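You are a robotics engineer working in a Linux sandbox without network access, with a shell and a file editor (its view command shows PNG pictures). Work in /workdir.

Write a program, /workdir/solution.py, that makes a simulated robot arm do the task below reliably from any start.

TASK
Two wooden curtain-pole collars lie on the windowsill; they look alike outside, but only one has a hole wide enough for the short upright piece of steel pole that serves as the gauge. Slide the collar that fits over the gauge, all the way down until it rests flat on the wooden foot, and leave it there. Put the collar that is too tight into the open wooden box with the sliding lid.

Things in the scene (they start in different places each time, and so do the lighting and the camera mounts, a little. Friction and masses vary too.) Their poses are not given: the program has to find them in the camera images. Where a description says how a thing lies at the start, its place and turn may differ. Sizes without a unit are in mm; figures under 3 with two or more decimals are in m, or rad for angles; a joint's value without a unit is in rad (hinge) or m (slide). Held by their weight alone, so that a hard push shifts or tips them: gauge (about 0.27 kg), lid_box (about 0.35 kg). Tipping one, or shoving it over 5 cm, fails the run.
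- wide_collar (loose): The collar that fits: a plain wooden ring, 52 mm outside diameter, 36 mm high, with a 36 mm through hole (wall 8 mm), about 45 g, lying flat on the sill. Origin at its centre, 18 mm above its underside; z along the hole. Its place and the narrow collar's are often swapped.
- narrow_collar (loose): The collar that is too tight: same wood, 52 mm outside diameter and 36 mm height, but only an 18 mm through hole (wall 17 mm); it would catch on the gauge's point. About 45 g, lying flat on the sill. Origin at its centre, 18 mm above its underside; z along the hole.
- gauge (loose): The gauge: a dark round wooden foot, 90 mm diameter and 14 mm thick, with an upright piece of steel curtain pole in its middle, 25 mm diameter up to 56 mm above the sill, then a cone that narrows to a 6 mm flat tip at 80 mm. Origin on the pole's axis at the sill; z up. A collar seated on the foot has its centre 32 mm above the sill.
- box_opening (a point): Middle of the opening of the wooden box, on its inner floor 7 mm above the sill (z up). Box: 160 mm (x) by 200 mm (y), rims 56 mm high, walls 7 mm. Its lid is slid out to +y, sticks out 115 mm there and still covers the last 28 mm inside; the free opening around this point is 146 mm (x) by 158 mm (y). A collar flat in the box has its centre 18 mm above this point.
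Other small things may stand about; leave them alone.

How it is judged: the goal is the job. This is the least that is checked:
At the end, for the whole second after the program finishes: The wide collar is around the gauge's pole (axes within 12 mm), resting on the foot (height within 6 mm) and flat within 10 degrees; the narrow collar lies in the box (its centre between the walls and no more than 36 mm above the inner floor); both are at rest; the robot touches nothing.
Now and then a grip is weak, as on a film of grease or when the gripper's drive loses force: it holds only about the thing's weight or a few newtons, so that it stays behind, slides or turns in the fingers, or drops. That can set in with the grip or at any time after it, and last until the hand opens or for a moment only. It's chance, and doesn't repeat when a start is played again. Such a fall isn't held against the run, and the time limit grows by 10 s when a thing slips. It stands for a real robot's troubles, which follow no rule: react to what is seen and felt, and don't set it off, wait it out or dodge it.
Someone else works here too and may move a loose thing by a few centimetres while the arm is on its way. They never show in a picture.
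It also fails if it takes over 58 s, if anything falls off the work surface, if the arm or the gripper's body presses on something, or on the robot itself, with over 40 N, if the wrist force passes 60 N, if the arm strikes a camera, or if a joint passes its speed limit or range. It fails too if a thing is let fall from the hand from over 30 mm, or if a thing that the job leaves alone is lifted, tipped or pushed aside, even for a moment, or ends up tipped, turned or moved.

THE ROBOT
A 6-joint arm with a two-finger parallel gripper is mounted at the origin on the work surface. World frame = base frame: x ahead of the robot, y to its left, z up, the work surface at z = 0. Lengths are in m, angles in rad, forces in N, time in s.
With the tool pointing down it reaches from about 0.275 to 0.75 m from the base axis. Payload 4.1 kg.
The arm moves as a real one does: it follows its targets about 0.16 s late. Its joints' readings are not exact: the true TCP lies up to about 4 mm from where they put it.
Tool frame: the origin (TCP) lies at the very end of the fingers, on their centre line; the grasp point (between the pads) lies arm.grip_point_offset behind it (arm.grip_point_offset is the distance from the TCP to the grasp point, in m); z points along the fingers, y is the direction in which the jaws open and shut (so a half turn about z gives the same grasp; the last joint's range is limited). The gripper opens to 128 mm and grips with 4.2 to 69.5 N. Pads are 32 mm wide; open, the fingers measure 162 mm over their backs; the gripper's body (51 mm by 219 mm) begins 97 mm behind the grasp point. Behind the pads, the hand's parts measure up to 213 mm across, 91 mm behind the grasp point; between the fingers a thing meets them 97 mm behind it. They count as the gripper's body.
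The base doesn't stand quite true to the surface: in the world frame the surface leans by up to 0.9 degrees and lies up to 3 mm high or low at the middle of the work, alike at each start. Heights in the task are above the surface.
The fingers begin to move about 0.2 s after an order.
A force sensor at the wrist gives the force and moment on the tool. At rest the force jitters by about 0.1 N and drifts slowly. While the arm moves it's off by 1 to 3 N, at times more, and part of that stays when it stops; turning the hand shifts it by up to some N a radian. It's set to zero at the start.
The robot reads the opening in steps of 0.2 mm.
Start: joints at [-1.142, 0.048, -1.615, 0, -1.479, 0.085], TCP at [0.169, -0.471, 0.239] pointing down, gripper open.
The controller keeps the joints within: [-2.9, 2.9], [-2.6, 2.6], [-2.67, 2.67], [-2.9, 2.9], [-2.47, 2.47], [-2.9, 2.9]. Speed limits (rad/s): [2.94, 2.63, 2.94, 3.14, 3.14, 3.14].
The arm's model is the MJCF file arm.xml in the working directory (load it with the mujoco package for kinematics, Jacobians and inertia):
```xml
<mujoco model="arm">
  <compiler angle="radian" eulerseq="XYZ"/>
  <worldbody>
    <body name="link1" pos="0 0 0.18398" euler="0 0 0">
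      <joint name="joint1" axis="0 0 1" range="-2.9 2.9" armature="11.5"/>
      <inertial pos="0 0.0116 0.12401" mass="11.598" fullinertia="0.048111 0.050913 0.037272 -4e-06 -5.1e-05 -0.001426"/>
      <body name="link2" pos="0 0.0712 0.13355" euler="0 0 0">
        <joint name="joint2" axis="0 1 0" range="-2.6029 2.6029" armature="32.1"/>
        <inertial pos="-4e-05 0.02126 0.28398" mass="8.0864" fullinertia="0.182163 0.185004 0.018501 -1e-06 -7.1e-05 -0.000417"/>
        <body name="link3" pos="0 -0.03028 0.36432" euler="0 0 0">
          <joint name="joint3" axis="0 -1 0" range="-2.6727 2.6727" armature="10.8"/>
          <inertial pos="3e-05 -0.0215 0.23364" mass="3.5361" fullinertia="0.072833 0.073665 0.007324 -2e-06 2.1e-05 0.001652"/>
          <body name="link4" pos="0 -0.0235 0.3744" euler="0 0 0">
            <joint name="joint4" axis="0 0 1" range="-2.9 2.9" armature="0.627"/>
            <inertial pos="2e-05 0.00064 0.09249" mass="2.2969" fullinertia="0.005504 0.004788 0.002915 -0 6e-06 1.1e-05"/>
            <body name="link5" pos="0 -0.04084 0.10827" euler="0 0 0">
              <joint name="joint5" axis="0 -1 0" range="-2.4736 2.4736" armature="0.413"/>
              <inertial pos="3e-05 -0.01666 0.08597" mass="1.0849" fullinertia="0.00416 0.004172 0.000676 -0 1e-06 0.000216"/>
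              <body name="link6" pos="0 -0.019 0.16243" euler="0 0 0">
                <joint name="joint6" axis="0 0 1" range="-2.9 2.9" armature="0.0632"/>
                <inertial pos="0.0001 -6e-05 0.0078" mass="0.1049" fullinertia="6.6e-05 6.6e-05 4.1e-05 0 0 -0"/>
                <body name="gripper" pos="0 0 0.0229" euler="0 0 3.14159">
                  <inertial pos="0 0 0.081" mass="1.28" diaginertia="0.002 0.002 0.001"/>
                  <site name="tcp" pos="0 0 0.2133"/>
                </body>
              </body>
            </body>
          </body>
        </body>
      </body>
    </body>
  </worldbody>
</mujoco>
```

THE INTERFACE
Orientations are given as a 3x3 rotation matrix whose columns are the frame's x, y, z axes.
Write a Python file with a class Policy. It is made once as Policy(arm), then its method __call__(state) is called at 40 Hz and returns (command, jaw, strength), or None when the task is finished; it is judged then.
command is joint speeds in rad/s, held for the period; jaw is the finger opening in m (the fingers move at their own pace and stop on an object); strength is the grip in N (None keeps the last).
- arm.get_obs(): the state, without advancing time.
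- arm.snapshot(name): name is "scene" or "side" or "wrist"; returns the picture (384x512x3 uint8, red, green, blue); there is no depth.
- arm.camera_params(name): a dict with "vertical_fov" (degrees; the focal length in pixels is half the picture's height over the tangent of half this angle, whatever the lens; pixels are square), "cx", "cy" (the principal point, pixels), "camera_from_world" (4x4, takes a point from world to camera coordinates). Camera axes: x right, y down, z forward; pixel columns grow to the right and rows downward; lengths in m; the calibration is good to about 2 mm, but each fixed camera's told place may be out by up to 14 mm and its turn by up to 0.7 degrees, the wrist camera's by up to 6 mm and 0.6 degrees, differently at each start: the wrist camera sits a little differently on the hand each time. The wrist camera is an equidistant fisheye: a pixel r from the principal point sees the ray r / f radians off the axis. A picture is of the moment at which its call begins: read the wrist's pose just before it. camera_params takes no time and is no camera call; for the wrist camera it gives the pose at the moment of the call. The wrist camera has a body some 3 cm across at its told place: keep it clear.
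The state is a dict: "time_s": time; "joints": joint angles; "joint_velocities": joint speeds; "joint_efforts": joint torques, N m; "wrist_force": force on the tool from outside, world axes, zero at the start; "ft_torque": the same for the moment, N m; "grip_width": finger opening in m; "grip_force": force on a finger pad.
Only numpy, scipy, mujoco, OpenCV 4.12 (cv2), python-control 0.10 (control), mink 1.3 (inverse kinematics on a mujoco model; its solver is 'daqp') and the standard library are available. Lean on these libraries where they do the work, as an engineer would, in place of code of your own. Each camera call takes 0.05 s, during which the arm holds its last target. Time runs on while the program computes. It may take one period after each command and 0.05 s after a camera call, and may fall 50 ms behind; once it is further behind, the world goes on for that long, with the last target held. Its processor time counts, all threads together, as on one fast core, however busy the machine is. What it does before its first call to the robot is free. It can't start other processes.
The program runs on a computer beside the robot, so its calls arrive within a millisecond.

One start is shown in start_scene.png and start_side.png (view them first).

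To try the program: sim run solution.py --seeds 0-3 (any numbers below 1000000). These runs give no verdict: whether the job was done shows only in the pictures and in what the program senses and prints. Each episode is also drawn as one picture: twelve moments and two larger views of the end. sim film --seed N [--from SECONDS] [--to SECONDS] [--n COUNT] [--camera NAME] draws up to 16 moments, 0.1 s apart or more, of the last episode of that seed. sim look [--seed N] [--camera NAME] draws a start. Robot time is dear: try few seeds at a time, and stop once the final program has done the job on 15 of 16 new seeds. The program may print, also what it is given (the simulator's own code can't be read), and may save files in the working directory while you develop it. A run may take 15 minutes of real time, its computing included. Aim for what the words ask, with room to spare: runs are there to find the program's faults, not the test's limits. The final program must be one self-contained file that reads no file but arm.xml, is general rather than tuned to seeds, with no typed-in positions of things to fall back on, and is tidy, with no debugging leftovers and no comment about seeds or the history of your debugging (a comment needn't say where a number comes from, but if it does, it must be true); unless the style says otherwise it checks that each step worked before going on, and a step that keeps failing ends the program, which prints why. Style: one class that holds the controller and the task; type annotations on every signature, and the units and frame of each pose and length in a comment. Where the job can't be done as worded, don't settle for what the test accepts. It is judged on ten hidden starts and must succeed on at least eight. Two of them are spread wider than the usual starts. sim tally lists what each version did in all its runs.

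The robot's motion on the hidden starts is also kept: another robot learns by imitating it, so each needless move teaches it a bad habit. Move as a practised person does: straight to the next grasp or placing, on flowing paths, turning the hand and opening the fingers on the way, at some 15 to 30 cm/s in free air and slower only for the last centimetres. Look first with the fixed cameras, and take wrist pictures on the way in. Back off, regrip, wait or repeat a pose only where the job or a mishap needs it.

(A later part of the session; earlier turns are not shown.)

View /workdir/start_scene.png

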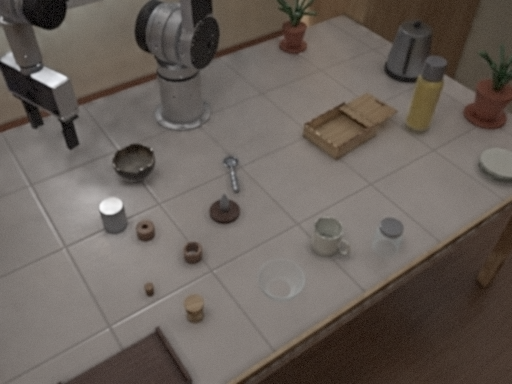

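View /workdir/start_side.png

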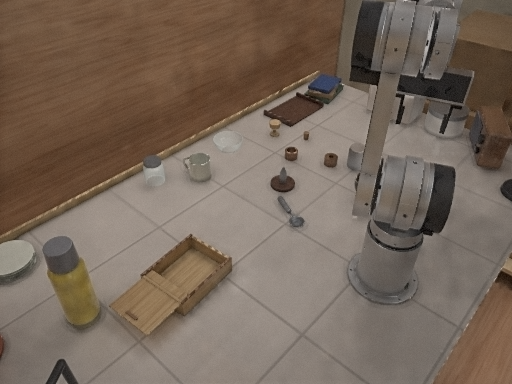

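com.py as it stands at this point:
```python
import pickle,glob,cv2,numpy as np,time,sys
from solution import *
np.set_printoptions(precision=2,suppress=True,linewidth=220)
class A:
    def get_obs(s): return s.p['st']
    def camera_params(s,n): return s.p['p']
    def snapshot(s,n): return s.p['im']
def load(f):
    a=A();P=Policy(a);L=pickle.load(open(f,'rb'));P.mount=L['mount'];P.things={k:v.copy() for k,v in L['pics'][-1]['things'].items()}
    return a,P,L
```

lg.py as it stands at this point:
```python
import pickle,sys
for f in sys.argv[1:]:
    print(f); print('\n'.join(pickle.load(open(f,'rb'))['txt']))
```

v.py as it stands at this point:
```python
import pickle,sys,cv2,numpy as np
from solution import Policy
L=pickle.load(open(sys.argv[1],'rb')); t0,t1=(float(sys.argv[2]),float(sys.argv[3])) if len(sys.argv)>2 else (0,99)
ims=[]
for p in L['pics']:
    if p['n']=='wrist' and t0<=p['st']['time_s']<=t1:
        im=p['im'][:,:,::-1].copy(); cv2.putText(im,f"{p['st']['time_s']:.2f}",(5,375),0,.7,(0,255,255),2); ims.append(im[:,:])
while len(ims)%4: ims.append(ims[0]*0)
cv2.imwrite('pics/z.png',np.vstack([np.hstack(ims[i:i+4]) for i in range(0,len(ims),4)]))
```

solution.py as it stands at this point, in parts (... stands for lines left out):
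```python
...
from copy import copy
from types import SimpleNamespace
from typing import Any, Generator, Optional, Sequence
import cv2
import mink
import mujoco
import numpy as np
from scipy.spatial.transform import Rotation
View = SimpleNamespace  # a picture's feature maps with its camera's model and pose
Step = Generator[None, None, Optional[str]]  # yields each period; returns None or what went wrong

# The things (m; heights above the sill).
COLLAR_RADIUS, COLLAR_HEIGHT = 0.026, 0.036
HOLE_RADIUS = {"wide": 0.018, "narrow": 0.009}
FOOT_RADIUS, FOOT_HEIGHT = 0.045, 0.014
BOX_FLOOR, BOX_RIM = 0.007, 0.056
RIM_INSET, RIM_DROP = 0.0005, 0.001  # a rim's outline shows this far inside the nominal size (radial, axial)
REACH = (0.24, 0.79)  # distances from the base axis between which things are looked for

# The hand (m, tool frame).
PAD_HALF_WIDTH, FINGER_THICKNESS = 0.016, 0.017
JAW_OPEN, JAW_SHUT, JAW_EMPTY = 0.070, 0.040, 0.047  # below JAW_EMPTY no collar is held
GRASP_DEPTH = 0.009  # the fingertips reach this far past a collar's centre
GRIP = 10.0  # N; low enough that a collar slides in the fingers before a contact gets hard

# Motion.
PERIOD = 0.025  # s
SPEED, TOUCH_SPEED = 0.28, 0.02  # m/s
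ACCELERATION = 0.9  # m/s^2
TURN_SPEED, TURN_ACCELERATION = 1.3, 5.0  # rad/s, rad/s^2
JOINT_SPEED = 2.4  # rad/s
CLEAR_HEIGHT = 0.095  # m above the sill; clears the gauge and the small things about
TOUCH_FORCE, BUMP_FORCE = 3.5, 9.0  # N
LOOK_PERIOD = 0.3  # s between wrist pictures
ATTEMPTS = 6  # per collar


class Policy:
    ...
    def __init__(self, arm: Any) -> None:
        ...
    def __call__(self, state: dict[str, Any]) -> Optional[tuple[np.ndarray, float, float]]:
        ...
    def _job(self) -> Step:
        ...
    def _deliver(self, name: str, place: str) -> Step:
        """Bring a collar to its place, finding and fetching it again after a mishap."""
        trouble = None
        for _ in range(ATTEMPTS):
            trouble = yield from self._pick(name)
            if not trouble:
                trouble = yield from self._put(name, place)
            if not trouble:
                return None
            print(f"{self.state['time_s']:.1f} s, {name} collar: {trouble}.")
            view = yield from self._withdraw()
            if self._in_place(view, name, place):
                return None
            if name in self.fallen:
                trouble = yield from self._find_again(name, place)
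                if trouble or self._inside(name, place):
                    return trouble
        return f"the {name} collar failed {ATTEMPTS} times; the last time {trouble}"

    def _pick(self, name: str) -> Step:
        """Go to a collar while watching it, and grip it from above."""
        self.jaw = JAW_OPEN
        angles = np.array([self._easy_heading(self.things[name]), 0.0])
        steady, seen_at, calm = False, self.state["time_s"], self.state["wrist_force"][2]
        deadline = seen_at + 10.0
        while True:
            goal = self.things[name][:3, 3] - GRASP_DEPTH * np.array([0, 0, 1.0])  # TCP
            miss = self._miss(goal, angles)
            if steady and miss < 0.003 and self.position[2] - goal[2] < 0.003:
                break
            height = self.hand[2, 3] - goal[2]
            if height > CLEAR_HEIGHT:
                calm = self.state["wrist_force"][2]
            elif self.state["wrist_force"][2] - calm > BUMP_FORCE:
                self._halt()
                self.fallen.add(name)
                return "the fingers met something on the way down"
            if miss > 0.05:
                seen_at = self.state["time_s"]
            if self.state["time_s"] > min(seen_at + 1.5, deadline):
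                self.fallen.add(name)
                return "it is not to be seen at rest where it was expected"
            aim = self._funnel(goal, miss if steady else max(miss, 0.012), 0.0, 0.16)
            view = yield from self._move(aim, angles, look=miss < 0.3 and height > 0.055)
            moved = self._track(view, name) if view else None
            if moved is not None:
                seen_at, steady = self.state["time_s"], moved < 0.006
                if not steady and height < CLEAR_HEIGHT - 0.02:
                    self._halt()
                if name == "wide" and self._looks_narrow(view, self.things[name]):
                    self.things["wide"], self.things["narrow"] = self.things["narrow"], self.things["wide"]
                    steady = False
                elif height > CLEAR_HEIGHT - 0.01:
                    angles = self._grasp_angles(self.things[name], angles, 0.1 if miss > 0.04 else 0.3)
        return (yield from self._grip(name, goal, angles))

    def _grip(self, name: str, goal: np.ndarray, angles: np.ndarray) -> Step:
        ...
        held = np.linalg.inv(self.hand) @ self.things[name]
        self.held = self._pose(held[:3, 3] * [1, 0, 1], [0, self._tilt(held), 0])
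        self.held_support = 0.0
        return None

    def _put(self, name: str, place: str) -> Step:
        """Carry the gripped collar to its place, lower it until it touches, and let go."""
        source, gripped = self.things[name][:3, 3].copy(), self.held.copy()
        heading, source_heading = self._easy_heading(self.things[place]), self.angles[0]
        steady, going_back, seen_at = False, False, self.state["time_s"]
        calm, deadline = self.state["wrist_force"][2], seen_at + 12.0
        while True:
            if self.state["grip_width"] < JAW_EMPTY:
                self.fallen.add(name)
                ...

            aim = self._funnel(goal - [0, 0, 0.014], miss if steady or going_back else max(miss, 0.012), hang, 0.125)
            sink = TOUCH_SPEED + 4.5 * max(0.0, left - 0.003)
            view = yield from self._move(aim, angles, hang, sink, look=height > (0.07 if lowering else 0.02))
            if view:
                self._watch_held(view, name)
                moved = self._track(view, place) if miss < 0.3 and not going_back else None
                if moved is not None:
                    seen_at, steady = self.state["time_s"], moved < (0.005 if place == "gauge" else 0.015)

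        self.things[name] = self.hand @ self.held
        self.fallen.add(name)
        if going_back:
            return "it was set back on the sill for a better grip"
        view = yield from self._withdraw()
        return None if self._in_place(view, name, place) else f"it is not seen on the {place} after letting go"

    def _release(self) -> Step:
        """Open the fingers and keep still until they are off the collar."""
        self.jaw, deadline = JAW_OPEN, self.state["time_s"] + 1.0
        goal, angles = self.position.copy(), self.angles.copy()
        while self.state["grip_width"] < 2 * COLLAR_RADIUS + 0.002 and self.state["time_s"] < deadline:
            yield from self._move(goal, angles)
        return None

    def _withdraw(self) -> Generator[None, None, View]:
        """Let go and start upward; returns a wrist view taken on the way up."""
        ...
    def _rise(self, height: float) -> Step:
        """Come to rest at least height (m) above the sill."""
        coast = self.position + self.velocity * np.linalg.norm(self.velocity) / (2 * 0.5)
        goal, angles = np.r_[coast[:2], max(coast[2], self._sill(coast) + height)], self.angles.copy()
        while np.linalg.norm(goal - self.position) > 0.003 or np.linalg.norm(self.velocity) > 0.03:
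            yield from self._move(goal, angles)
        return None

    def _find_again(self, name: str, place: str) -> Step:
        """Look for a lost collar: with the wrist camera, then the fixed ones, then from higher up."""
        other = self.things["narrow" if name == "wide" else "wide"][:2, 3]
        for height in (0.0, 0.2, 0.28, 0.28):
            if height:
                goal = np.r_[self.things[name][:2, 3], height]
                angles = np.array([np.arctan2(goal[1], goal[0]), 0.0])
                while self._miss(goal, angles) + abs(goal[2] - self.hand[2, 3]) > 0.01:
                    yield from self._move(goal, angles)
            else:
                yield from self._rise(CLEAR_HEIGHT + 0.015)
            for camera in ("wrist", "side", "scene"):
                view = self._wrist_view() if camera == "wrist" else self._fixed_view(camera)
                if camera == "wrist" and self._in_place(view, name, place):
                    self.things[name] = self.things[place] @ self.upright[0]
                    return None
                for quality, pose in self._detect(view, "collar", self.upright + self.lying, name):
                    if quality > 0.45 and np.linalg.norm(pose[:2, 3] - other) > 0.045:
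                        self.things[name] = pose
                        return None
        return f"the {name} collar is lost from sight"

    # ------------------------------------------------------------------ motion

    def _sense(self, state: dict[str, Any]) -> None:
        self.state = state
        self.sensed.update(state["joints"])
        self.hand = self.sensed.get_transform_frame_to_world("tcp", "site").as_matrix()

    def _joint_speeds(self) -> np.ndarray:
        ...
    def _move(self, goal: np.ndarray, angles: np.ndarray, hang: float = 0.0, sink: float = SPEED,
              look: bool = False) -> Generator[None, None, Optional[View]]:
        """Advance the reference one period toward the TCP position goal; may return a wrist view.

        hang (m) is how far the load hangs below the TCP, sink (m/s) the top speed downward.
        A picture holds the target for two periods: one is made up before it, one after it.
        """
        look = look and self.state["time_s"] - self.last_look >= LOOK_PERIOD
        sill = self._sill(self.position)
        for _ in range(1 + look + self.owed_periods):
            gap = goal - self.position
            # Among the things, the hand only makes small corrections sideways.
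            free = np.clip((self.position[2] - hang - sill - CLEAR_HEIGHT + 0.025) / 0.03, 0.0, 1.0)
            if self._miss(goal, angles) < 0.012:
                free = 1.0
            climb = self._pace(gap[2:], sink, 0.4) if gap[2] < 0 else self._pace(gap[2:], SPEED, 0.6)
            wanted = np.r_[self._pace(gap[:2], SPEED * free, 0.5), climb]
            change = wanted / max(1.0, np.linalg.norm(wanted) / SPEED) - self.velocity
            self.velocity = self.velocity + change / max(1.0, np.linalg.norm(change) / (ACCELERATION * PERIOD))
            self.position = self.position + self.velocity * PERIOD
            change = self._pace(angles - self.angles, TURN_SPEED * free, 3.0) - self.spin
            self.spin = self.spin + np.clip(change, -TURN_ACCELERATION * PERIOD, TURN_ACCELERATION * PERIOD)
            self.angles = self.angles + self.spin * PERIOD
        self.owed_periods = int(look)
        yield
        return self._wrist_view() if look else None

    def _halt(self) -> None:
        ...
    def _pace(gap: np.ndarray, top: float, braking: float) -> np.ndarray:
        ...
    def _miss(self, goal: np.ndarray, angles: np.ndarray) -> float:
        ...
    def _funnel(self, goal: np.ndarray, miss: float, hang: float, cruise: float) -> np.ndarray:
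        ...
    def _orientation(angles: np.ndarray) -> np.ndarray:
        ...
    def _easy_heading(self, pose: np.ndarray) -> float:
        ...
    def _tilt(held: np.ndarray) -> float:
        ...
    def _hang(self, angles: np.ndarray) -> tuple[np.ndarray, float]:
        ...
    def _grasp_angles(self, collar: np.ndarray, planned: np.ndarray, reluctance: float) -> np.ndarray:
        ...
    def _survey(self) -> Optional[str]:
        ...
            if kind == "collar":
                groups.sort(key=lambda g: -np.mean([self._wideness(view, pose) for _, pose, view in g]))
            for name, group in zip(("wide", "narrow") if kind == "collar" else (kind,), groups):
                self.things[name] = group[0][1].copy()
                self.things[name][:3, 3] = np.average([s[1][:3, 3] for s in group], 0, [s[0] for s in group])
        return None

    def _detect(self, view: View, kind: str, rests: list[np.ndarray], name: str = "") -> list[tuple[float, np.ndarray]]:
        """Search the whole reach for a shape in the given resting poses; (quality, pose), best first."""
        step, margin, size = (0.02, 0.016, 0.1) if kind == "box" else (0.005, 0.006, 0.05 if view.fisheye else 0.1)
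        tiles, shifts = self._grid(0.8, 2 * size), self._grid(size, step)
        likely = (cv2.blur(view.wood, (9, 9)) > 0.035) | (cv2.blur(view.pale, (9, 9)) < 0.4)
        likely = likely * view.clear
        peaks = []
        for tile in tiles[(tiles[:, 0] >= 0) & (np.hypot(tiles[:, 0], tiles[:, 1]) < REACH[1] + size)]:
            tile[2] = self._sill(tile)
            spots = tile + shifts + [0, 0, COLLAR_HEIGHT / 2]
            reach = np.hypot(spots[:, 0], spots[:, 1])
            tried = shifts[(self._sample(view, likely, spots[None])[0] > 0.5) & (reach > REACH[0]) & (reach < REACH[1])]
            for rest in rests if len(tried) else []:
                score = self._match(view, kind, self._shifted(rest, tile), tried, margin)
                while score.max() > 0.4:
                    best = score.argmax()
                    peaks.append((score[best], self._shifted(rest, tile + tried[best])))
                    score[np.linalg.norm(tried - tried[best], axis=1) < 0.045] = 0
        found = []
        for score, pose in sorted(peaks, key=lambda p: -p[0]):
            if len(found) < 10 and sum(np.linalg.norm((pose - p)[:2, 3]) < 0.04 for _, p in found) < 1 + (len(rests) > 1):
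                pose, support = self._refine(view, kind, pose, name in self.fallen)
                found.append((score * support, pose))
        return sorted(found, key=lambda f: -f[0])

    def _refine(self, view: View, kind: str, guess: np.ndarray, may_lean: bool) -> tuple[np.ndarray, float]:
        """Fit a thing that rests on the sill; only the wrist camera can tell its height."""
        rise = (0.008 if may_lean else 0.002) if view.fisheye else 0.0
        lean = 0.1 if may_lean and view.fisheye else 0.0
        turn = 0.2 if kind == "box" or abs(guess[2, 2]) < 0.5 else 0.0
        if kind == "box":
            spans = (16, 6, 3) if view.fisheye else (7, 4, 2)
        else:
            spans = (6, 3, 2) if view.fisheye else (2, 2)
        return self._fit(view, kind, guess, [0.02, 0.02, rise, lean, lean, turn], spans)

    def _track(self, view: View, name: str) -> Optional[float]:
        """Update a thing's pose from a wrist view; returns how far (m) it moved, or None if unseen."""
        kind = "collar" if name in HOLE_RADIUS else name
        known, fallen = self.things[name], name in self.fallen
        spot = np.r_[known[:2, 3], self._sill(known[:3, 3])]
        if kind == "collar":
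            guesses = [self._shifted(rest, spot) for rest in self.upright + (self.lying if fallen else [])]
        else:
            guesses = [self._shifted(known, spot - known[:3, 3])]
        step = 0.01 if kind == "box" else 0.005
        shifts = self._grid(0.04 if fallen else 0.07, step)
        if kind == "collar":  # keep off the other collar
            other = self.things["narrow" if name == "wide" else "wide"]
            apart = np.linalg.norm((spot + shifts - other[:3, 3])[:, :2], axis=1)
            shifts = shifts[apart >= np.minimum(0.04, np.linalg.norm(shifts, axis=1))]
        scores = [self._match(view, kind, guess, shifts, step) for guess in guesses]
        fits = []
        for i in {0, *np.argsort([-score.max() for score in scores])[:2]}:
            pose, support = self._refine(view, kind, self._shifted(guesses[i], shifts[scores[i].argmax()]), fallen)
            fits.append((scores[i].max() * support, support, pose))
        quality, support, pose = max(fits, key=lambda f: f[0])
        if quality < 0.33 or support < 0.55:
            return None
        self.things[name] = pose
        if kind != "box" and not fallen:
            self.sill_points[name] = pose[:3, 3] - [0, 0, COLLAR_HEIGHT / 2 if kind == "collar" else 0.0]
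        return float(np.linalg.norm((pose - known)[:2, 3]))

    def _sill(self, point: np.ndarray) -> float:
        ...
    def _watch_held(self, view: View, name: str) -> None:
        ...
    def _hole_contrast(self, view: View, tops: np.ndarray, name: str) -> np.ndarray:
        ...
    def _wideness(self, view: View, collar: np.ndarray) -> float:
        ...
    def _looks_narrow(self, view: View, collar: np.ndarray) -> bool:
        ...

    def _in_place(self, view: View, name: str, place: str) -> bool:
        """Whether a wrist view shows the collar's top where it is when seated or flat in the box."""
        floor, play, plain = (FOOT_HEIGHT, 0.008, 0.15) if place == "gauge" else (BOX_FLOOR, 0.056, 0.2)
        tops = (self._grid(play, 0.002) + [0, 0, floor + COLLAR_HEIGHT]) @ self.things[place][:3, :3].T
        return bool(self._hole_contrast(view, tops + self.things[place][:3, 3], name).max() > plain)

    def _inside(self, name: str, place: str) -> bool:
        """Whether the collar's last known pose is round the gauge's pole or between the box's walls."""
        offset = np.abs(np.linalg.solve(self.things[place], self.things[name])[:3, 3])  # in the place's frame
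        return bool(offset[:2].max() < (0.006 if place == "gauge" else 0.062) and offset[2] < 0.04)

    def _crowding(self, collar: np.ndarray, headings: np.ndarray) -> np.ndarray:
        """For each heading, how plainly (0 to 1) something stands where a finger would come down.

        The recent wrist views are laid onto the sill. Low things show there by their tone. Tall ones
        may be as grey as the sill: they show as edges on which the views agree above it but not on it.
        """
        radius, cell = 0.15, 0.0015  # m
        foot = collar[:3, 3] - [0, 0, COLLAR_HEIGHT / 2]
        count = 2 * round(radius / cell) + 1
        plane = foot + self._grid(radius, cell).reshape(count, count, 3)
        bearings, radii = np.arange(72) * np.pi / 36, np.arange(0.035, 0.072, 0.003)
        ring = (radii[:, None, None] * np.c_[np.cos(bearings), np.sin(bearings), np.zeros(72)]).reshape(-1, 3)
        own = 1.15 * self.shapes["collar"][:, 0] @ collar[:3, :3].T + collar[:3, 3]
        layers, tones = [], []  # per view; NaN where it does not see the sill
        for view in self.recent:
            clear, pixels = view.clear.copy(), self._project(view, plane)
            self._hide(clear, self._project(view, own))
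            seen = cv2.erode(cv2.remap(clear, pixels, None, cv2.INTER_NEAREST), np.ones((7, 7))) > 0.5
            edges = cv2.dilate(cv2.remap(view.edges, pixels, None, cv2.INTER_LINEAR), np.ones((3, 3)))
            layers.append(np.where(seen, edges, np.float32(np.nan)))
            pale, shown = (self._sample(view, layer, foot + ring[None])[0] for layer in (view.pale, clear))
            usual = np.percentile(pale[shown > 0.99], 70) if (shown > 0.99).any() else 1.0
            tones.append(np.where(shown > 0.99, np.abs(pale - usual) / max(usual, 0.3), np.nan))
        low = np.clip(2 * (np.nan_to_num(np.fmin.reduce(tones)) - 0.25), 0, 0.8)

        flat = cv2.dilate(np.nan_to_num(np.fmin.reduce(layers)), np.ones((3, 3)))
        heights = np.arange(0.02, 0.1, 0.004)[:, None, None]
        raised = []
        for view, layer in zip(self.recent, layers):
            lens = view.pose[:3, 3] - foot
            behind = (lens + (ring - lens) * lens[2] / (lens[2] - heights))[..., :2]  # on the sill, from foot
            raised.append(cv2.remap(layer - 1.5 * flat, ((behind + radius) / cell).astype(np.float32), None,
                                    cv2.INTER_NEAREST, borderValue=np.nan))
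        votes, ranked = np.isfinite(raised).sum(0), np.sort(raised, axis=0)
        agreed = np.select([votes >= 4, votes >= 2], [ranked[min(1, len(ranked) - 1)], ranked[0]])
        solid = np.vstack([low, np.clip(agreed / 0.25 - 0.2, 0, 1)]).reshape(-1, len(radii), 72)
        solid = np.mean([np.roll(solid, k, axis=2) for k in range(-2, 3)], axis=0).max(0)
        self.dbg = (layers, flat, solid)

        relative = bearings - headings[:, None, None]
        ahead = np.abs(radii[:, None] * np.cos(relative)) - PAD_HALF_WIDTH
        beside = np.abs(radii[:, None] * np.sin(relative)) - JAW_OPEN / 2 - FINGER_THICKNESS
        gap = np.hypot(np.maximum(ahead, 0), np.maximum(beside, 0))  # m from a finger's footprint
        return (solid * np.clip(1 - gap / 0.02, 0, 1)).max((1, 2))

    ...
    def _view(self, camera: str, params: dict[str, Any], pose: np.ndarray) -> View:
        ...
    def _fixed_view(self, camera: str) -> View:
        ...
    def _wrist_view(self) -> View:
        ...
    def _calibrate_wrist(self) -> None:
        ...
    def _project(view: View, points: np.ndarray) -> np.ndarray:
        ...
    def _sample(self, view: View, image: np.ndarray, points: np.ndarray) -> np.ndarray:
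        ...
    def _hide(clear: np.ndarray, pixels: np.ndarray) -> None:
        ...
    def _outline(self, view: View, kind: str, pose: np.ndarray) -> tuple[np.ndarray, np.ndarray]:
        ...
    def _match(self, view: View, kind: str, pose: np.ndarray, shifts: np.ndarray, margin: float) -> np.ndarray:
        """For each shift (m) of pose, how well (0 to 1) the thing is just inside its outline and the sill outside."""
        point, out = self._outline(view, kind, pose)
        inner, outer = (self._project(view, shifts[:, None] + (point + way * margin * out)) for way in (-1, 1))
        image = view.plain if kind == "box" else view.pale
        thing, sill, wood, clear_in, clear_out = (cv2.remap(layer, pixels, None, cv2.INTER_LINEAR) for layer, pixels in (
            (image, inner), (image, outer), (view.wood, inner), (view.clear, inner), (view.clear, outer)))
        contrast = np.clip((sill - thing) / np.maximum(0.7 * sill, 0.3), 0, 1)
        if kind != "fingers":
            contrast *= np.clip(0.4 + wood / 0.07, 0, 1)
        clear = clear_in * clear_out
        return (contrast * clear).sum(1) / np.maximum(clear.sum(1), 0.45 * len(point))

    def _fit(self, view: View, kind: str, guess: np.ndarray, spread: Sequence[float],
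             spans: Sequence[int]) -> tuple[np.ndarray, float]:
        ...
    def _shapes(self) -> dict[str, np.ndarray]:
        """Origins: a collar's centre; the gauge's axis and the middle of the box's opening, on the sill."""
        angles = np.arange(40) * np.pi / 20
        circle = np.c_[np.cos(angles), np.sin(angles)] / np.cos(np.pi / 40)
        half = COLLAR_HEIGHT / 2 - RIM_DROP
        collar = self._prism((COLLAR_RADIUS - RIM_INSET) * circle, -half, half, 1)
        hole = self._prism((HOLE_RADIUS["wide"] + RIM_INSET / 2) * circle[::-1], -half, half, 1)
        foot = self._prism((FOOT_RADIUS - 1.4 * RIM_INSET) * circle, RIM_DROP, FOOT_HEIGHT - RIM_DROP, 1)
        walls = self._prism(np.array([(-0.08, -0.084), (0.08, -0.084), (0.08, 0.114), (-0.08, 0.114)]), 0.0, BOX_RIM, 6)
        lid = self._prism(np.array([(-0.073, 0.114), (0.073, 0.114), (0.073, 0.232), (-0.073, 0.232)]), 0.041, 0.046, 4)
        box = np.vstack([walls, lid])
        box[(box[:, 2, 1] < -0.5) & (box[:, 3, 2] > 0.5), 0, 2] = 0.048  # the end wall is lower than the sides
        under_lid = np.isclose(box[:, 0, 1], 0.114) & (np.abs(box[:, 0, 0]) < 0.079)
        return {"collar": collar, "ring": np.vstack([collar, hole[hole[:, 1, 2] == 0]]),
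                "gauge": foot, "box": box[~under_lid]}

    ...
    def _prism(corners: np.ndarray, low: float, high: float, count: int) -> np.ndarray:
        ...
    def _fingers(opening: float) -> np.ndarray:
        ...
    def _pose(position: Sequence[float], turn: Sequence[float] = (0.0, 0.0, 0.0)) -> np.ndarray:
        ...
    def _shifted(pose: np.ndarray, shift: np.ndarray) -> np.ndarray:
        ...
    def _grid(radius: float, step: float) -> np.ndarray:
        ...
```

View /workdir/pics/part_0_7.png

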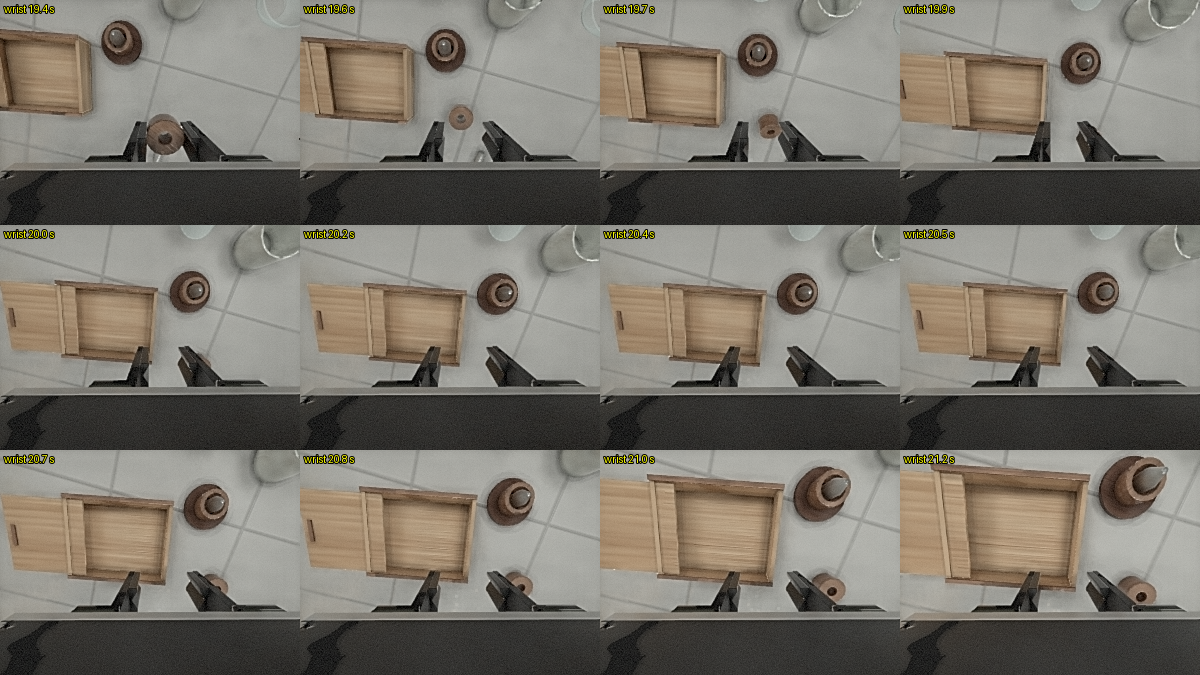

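```bash
cd /workdir; python3 - <<'E'
s=open('solution.py').read()
def rep(a,b):
    global s
    assert s.count(a)==1,(s.count(a),a); s=s.replace(a,b)
rep("RIM_INSET, RIM_DROP = 0.0005,","RIM_INSET, RIM_DROP = 0.0004,")
rep("1.4 * RIM_INSET","1.5 * RIM_INSET")
rep("JOINT_SPEED = 2.4","JOINT_SPEED = 2.0")
rep('''            view = yield from self._withdraw()
            if self._in_place(view, name, place):
                return None
            if name in self.fallen:
                trouble = yield from self._find_again(name, place)
                if trouble or self._inside(name, place):
                    return trouble
''','''            if name not in self.fallen:  # it is still in the hand, too high to let go
                return f"the {name} collar cannot be set down"
            yield from self._withdraw()
            outcome = yield from self._find_again(name, place)
            if outcome != "found":
                return None if outcome == "in place" else f"the {name} collar is lost from sight"
''')
a=s.index("    def _find_again"); b=s.index("    # ------------------------------------------------------------------ motion")
s=s[:a]+'''    def _find_again(self, name: str, place: str) -> Generator[None, None, str]:
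        """Look for a collar with all cameras, then from higher up; returns "in place", "found" or "lost"."""
        taken = [self.things[other][:2, 3] for other in ("wide", "narrow", "gauge") if other != name]
        yield from self._rise(CLEAR_HEIGHT + 0.015)
        for height in (0.18, 0.28, None):
            wrist = self._wrist_view()
            if self._in_place(wrist, name, place):
                return "in place"
            found = []
            for camera in ("wrist", "side", "scene"):
                view = self._without_box(wrist if camera == "wrist" else self._fixed_view(camera))
                found += [(quality, pose) for quality, pose in self._detect(view, "collar", self.upright + self.lying, True)
                          if np.linalg.norm(pose[:2, 3] - taken, axis=1).min() > (0.03 if view.fisheye else 0.05)]
                quality, pose = max(found, key=lambda f: f[0], default=(0.0, None))
                if quality > (0.5 if camera == "scene" else 0.65):
                    self.things[name] = pose
                    return "found"
            if height:
                goal = np.r_[self.things[name][:2, 3], height]
                angles = np.array([self._easy_heading(self.things[name]), 0.0])
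                while self._miss(goal, angles) + abs(height - self.hand[2, 3]) > 0.01:
                    yield from self._move(goal, angles)
        return "lost"

'''+s[b:]
a=s.index("    def _inside"); b=s.index("    def _crowding")
s=s[:a]+'''    def _without_box(self, view: View) -> View:
        """The view with the box masked out: its corners can pass for a partly hidden collar."""
        box, masked = self.things["box"], copy(view)
        points = self.shapes["box"][:, 0] @ box[:3, :3].T + box[:3, 3]
        slack = self._grid(1.0, 1.0) * (0.003 if view.fisheye else 0.015)
        masked.clear = view.clear.copy()
        self._hide(masked.clear, self._project(view, (points[:, None] + slack).reshape(-1, 3)))
        return masked

'''+s[b:]
rep('''rests: list[np.ndarray], name: str = "")''','''rests: list[np.ndarray],
                may_lean: bool = False)''')
rep("self._refine(view, kind, pose, name in self.fallen)","self._refine(view, kind, pose, may_lean)")
rep('''        return self._fit(view, kind, guess, [0.02, 0.02, rise, lean, lean, turn], spans)
''','''        pose, support = self._fit(view, kind, guess, [0.02, 0.02, rise, lean, lean, turn], spans)
        plausible = -0.012 < pose[2, 3] - guess[2, 3] < 0.02 and abs(np.arcsin(0.999 * pose[2, 2]) - np.arcsin(0.999 * guess[2, 2])) < 0.4
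        return pose, support * plausible
''')
rep('''        known, fallen = self.things[name], name in self.fallen
''','''        known, fallen = self.things[name], name in self.fallen
        view = self._without_box(view) if fallen else view
''')
rep("shifts = self._grid(0.04 if fallen else 0.07, step)","shifts = self._grid(0.05 if fallen else 0.07, step)")
rep("scores = [self._match(view, kind, guess, shifts, step) for guess in guesses]","scores = [self._match(view, kind, guess, shifts, step) - 0.5 * np.linalg.norm(shifts, axis=1) for guess in guesses]")
rep("if quality < 0.33 or support < 0.55:","if quality < (0.42 if kind == \"collar\" else 0.33) or support < 0.55:")
rep('''        return (contrast * clear).sum(1) / np.maximum(clear.sum(1), 0.45 * len(point))''','''        needed = 0.75 if kind == "collar" else 0.45  # share of the outline that must be in view
        return (contrast * clear).sum(1) / np.maximum(clear.sum(1), needed * len(point))''')
rep('''            moved = self._track(view, name) if view else None
            if moved is not None:
''','''            if not view:
                continue
            moved = self._track(view, name)
            if moved is None:
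                steady = steady and height < CLEAR_HEIGHT - 0.02
            else:
''')
rep('''                if moved is not None:
                    seen_at, steady = self.state["time_s"], moved < (0.005 if place == "gauge" else 0.015)
''','''                if moved is None:
                    steady = steady and miss < 0.03
                else:
                    seen_at, steady = self.state["time_s"], moved < (0.005 if place == "gauge" else 0.015)
''')
rep('''        source, gripped =''','''        self.fallen.discard(name)
        source, gripped =''')
open('solution.py','w').write(s)
E
cat > pl.py <<'E'
from com import *
f=sys.argv[1];a,P,L=load(f);T=[];X=[];Q=[];R=[];F=[];W=[]
for k in L['ticks']:
    s=k['st'];P._sense(s);T.append(s['time_s']);X.append(P.hand[:3,3].copy());Q.append(s['joint_velocities']);F.append(s['wrist_force'][2]);W.append(s['grip_width'])
    P._sense({'joints':k['q']});R.append(np.linalg.norm(P.hand[:3,3]-k['ref']))
T,X,Q=map(np.array,(T,X,Q));V=np.linalg.norm(np.gradient(X,T,axis=0),axis=1)
im=np.full((900,1600,3),255,'u1');sx=1580/T[-1]
def pl(y,y0,sc,c):cv2.polylines(im,[np.c_[T*sx+10,y0-np.array(y)*sc].astype('i4')],False,c,1,cv2.LINE_AA);cv2.line(im,(0,y0),(1600,y0),(200,200,200))
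for t in range(int(T[-1])+1):cv2.line(im,(int(t*sx+10),0),(int(t*sx+10),900),(230,230,230));cv2.putText(im,str(t),(int(t*sx+10),890),0,.4,0)
pl(V,320,1000,(255,0,0));pl(X[:,2],320,1000,(0,150,0));pl(W,320,1000,(0,0,255))
for j,c in enumerate([(255,0,0),(0,150,0),(0,0,255),(200,200,0),(200,0,200),(0,0,0)]):pl(Q[:,j],560,100,c)
pl(F,840,5,(0,0,0));pl(R,840,5000,(0,0,255));cv2.imwrite('pics/z.png',im)
E
python3 pl.py data/r1799213986.19.pkl; cp pics/z.png pics/z2.png; python3 pl.py data/r1799213806.70.pkl
```

View /workdir/pics/z.png

View /workdir/pics/z2.png

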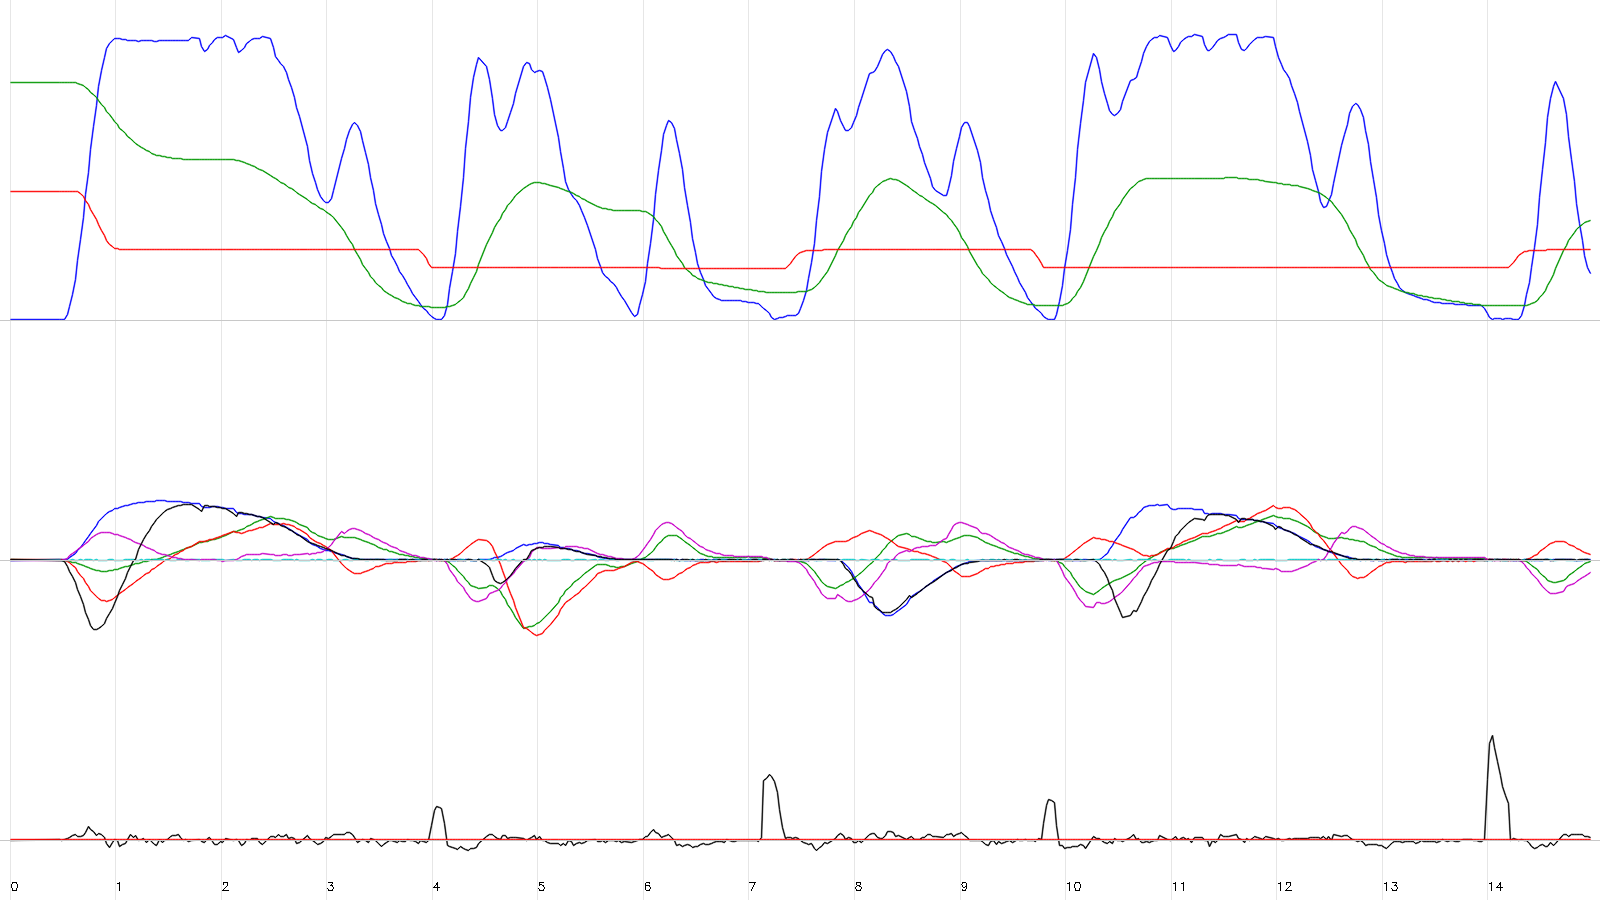

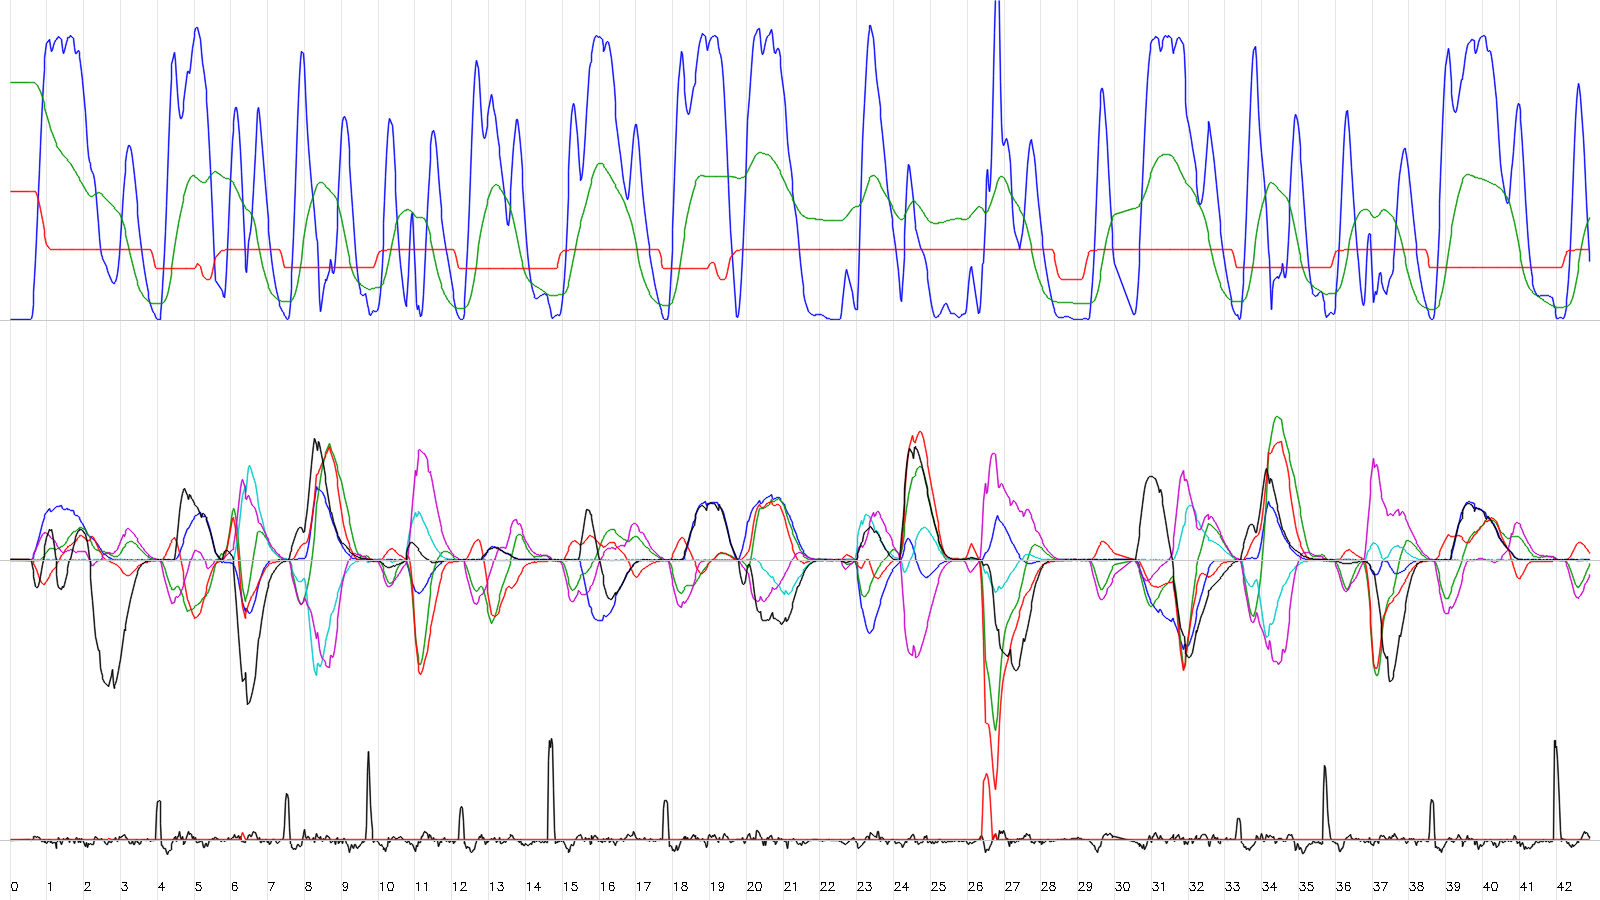

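```bash
cd /workdir; python3 lg.py data/r1799213806.70.pkl | cut -c1-150 | awk '$1>4 && $1<7'; python3 lg.py data/r1799213986.19.pkl | cut -c1-150 | awk '$1<4';  python3 v.py data/r1799213986.19.pkl 1 3.4; cp pics/z.png pics/a.png; python3 v.py data/r1799213806.70.pkl 4.6 5.9; python3 -c "
import cv2,numpy as np;cv2.imwrite('pics/z.png',cv2.resize(np.vstack([cv2.imread('pics/a.png'),cv2.imread('pics/z.png')]),None,fx=.75,fy=.75,interpolation=cv2.INTER_AREA))"
```

View /workdir/pics/z.png

```text
4.44 gauge None [467.1 -29.8   0. ] ax [0. 0. 1.] hand [610. -95.  55.] ang [-37.   0.] held [-0.8  0.2 -7. ] 0.1 1.00
4.79 gauge None [467.1 -29.8   0. ] ax [0. 0. 1.] hand [593. -86. 124.] ang [-32.   0.] held [-0.8  0.2 -7. ] 0.1 1.00
5.12 gauge None [467.1 -29.8   0. ] ax [0. 0. 1.] hand [522. -54. 135.] ang [-32.   0.] held [-0.8  0.2 -7. ] 0.1 1.00
5.47 gauge 5.4 [461.7 -30.    2.5] ax [0. 0. 1.] hand [479. -34. 119.] ang [-32.   0.] held [-0.8  0.2 -7. ] 0.1 1.00
5.82 gauge 0.4 [461.4 -29.7   2.7] ax [0. 0. 1.] hand [465. -31. 109.] ang [-32.   0.] held [-0.8  0.2 -7. ] 0.1 1.00
1.00 wide 24.6 [ 501.4 -296.4   19.3] ax [0. 0. 1.] hand [ 213. -451.  205.] ang [-61.   0.] held [0. 0. 0.] 0.0 0.00
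1.32 wide 0.8 [ 501.9 -296.9   20.4] ax [0. 0. 1.] hand [ 288. -413.  171.] ang [-47.   0.] held [0. 0. 0.] 0.0 0.00
1.65 wide 2.7 [ 501.6 -299.6   23.7] ax [0. 0. 1.] hand [ 366. -370.  156.] ang [-39.   0.] held [0. 0. 0.] 0.0 0.00
1.98 wide 15.1 [ 511.5 -288.3   26.6] ax [0. 0. 1.] hand [ 441. -330.  135.] ang [-38.   0.] held [0. 0. 0.] 0.0 0.00
2.33 wide 1.3 [ 512.8 -288.1   26.3] ax [0. 0. 1.] hand [ 493. -302.  126.] ang [-21.   0.] held [0. 0. 0.] 0.0 0.00
2.67 wide 0.2 [ 512.8 -287.9   24.2] ax [0. 0. 1.] hand [ 512. -289.  119.] ang [5. 0.] held [0. 0. 0.] 0.0 0.00
3.00 wide 0.4 [ 512.4 -287.9   23.3] ax [0. 0. 1.] hand [ 515. -289.  104.] ang [24.  0.] held [0. 0. 0.] 0.0 0.00
```

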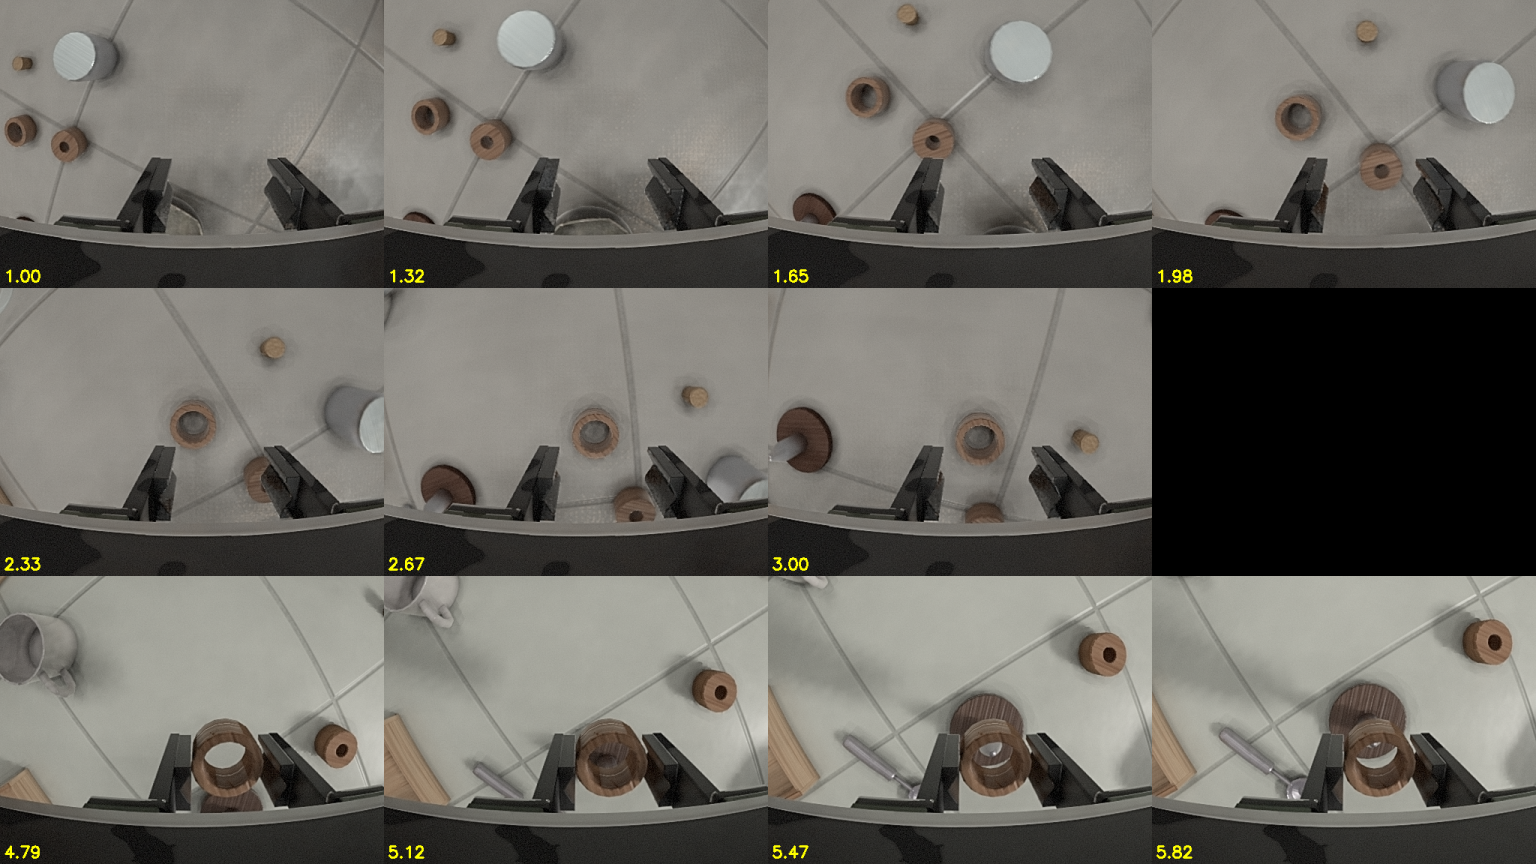

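```bash
cd /workdir; python3 - <<'E'
s=open('solution.py').read()
def rep(a,b):
    global s
    assert s.count(a)==1,(s.count(a),a); s=s.replace(a,b)
rep('''            change = self._pace(angles - self.angles, TURN_SPEED * free, 3.0) - self.spin
''','''            # The turn is spread over the way; pitching swings the whole arm, so it goes slower.
            turn, effort = angles - self.angles, np.array([1.0, 1.6])
            time_left = max(np.hypot(*gap[:2]) - 0.06, 1e-3) / SPEED
            rate = min(TURN_SPEED * free, np.linalg.norm(turn * effort) / time_left)
            change = self._pace(turn * effort, rate, 3.0) / effort - self.spin
''')
a=s.index("            moved = self._track(view, name)\n"); b=s.index("                if name == \"wide\" and self._looks_narrow")
s=s[:a]+'''            moved = self._track(view, name)
            if moved is None:
                steady = steady and height < CLEAR_HEIGHT - 0.02
            else:
                if steady and moved > 0.006:  # someone has moved it
                    self.recent = [view]
                    if height < CLEAR_HEIGHT - 0.02:
                        self._halt()
                seen_at, steady = self.state["time_s"], name not in self.fallen or moved < 0.004  # it may be rolling
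'''+s[b:]
rep('''                    seen_at, steady = self.state["time_s"], moved < (0.005 if place == "gauge" else 0.015)
''','''                    if steady and lowering and place == "gauge" and moved > 0.006:  # someone has moved it
                        self._halt()
                    seen_at, steady = self.state["time_s"], True
''')
open('solution.py','w').write(s)
E
cat >> devlog.py <<'E'
    def _grasp_angles(s, c, planned, rel):
        r=_Base._grasp_angles(s,c,planned,rel)
        if abs(r[0]-planned[0])>.05: print(f"{s.state['time_s']:.2f} heading {np.degrees(planned[0]):.0f}->{np.degrees(r[0]):.0f} crowd {s._crowding(c,np.array([planned[0],r[0]])).round(2)}")
        return r
E
cat solution.py devlog.py inject.py > dev.py; echo 'DROPS={"wide":0.8,"narrow":1.0};LAY=[];LAYH=0' >> dev.py; sim run dev.py --seeds 7-8 | grep -v picture;  cat solution.py devlog.py > dev.py; sim run dev.py --seeds 11-18 | grep -v picture
```

```text
seed 7: ran (22.43 s, 0.38 s of it while the program computed)
  peaks (forces smoothed over 0.04 s; joint_speed as a share of its limit): {'wrist_N': 17.08, 'joint_speed': 0.39}
  printed:
    5.2 s, wide collar: it slipped out of the fingers.
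    5.57 in_place wide [0.05] False
    5.91 heading -30->0 crowd [0.4 0. ]
    10.33 halt: ref-hand -3.7 bottom over sill 11.2
    11.03 in_place wide [0.26] True
    15.0 s, narrow collar: it slipped out of the fingers.
    15.41 in_place narrow [0.07] False
    20.16 halt: ref-hand -3.8 bottom over sill 2.5
    20.88 in_place narrow [0.27] True
    Done: both collars are in place.
    data/r1799214123.54.pkl
seed 8: ran (27.81 s, 0.86 s of it while the program computed)
  peaks (forces smoothed over 0.04 s; joint_speed as a share of its limit): {'wrist_N': 18.09, 'joint_speed': 0.47}; upsets: ['wide_collar was moved 16 mm at 1.7 s']
  printed:
    1.01 heading -60->-38 crowd [0.28 0.08]
    4.7 s, wide collar: it slipped out of the fingers.
    5.08 in_place wide [0.05] False
    9.46 halt: ref-hand -4.6 bottom over sill 14.3
    10.11 in_place wide [0.28] True
    14.0 s, narrow collar: it slipped out of the fingers.
    14.41 in_place narrow [0.04] False
    14.76 heading -24->2 crowd [0.37 0.4 ]
    19.68 halt: ref-hand -4.6 bottom over sill 9.1
    19.7 s, narrow collar: it was set back on the sill for a better grip.
    20.66 in_place narrow [0.] False
    25.53 halt: ref-hand -3.7 bottom over sill -0.4
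    26.23 in_place narrow [0.33] True
    Done: both collars are in place.
    data/r1799214144.19.pkl
2 run
seed 11: ran (15.7 s, 0.4 s of it while the program computed)
  peaks (forces smoothed over 0.04 s; joint_speed as a share of its limit): {'wrist_N': 18.37, 'joint_speed': 0.44}
  printed:
    5.92 halt: ref-hand -3.9 bottom over sill 12.4
    6.60 in_place wide [0.27] True
    7.35 heading -34->-4 crowd [0.25 0.02]
    13.43 halt: ref-hand -4.0 bottom over sill 1.7
    14.12 in_place narrow [0.41] True
    Done: both collars are in place.
    data/r1799214176.57.pkl
seed 12: ran (19.45 s, 0.25 s of it while the program computed)
  peaks (forces smoothed over 0.04 s; joint_speed as a share of its limit): {'wrist_N': 16.75, 'joint_speed': 0.61}
  printed:
    1.38 heading -49->-117 crowd [0.79 0.05]
    6.95 halt: ref-hand -3.6 bottom over sill 9.8
    7.62 in_place wide [0.29] True
    10.7 s, narrow collar: it slipped out of the fingers.
    11.35 in_place narrow [0.] False
    17.15 halt: ref-hand -3.6 bottom over sill -2.1
    17.88 in_place narrow [0.52] True
    Done: both collars are in place.
    data/r1799214179.80.pkl
seed 13: ran (15.22 s, 0.25 s of it while the program computed)
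  peaks (forces smoothed over 0.04 s; joint_speed as a share of its limit): {'wrist_N': 19.89, 'joint_speed': 0.26}; upsets: ['wide_collar was moved 32 mm at 1.1 s']
  printed:
    5.70 halt: ref-hand -4.0 bottom over sill 11.6
    6.38 in_place wide [0.32] True
    12.93 halt: ref-hand -3.8 bottom over sill -2.3
    13.65 in_place narrow [0.43] True
    Done: both collars are in place.
    data/r1799214165.06.pkl
seed 14: ran (14.56 s, 0.26 s of it while the program computed)
  peaks (forces smoothed over 0.04 s; joint_speed as a share of its limit): {'wrist_N': 18.7, 'joint_speed': 0.2}
  printed:
    5.81 halt: ref-hand -4.0 bottom over sill 12.0
    6.46 in_place wide [0.24] True
    12.28 halt: ref-hand -3.7 bottom over sill 0.6
    12.98 in_place narrow [0.35] True
    Done: both collars are in place.
    data/r1799214163.85.pkl
seed 15: ran (15.09 s, 0.27 s of it while the program computed)
  peaks (forces smoothed over 0.04 s; joint_speed as a share of its limit): {'wrist_N': 19.3, 'joint_speed': 0.23}
  printed:
    6.49 halt: ref-hand -4.1 bottom over sill 13.8
    7.17 in_place wide [0.38] True
    12.84 halt: ref-hand -4.0 bottom over sill 4.6
    13.54 in_place narrow [0.51] True
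    Done: both collars are in place.
    data/r1799214194.74.pkl
seed 16: ran (15.78 s, 0.26 s of it while the program computed)
  peaks (forces smoothed over 0.04 s; joint_speed as a share of its limit): {'wrist_N': 18.26, 'joint_speed': 0.2}; upsets: ['wide_collar was moved 20 mm at 0.9 s']
  printed:
    6.41 halt: ref-hand -3.9 bottom over sill 11.5
    7.08 in_place wide [0.37] True
    13.48 halt: ref-hand -3.7 bottom over sill -1.0
    14.21 in_place narrow [0.53] True
    Done: both collars are in place.
    data/r1799214193.38.pkl
seed 17: ran (15.12 s, 0.37 s of it while the program computed)
  peaks (forces smoothed over 0.04 s; joint_speed as a share of its limit): {'wrist_N': 19.5, 'joint_speed': 0.2}
  printed:
    6.24 halt: ref-hand -4.0 bottom over sill 12.0
    6.92 in_place wide [0.25] True
    12.82 halt: ref-hand -3.6 bottom over sill 0.0
    13.54 in_place narrow [0.33] True
    Done: both collars are in place.
    data/r1799214198.62.pkl
seed 18: ran (15.97 s, 0.3 s of it while the program computed)
  peaks (forces smoothed over 0.04 s; joint_speed as a share of its limit): {'wrist_N': 17.15, 'joint_speed': 0.4}; upsets: ['wide_collar was moved 35 mm at 1.8 s']
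  printed:
    1.95 heading -52->16 crowd [0.77 0.04]
    6.78 halt: ref-hand -3.7 bottom over sill 11.7
    7.45 in_place wide [0.2] True
    13.70 halt: ref-hand -3.8 bottom over sill -0.6
    14.40 in_place narrow [0.33] True
    Done: both collars are in place.
    data/r1799214210.27.pkl
8 run
```

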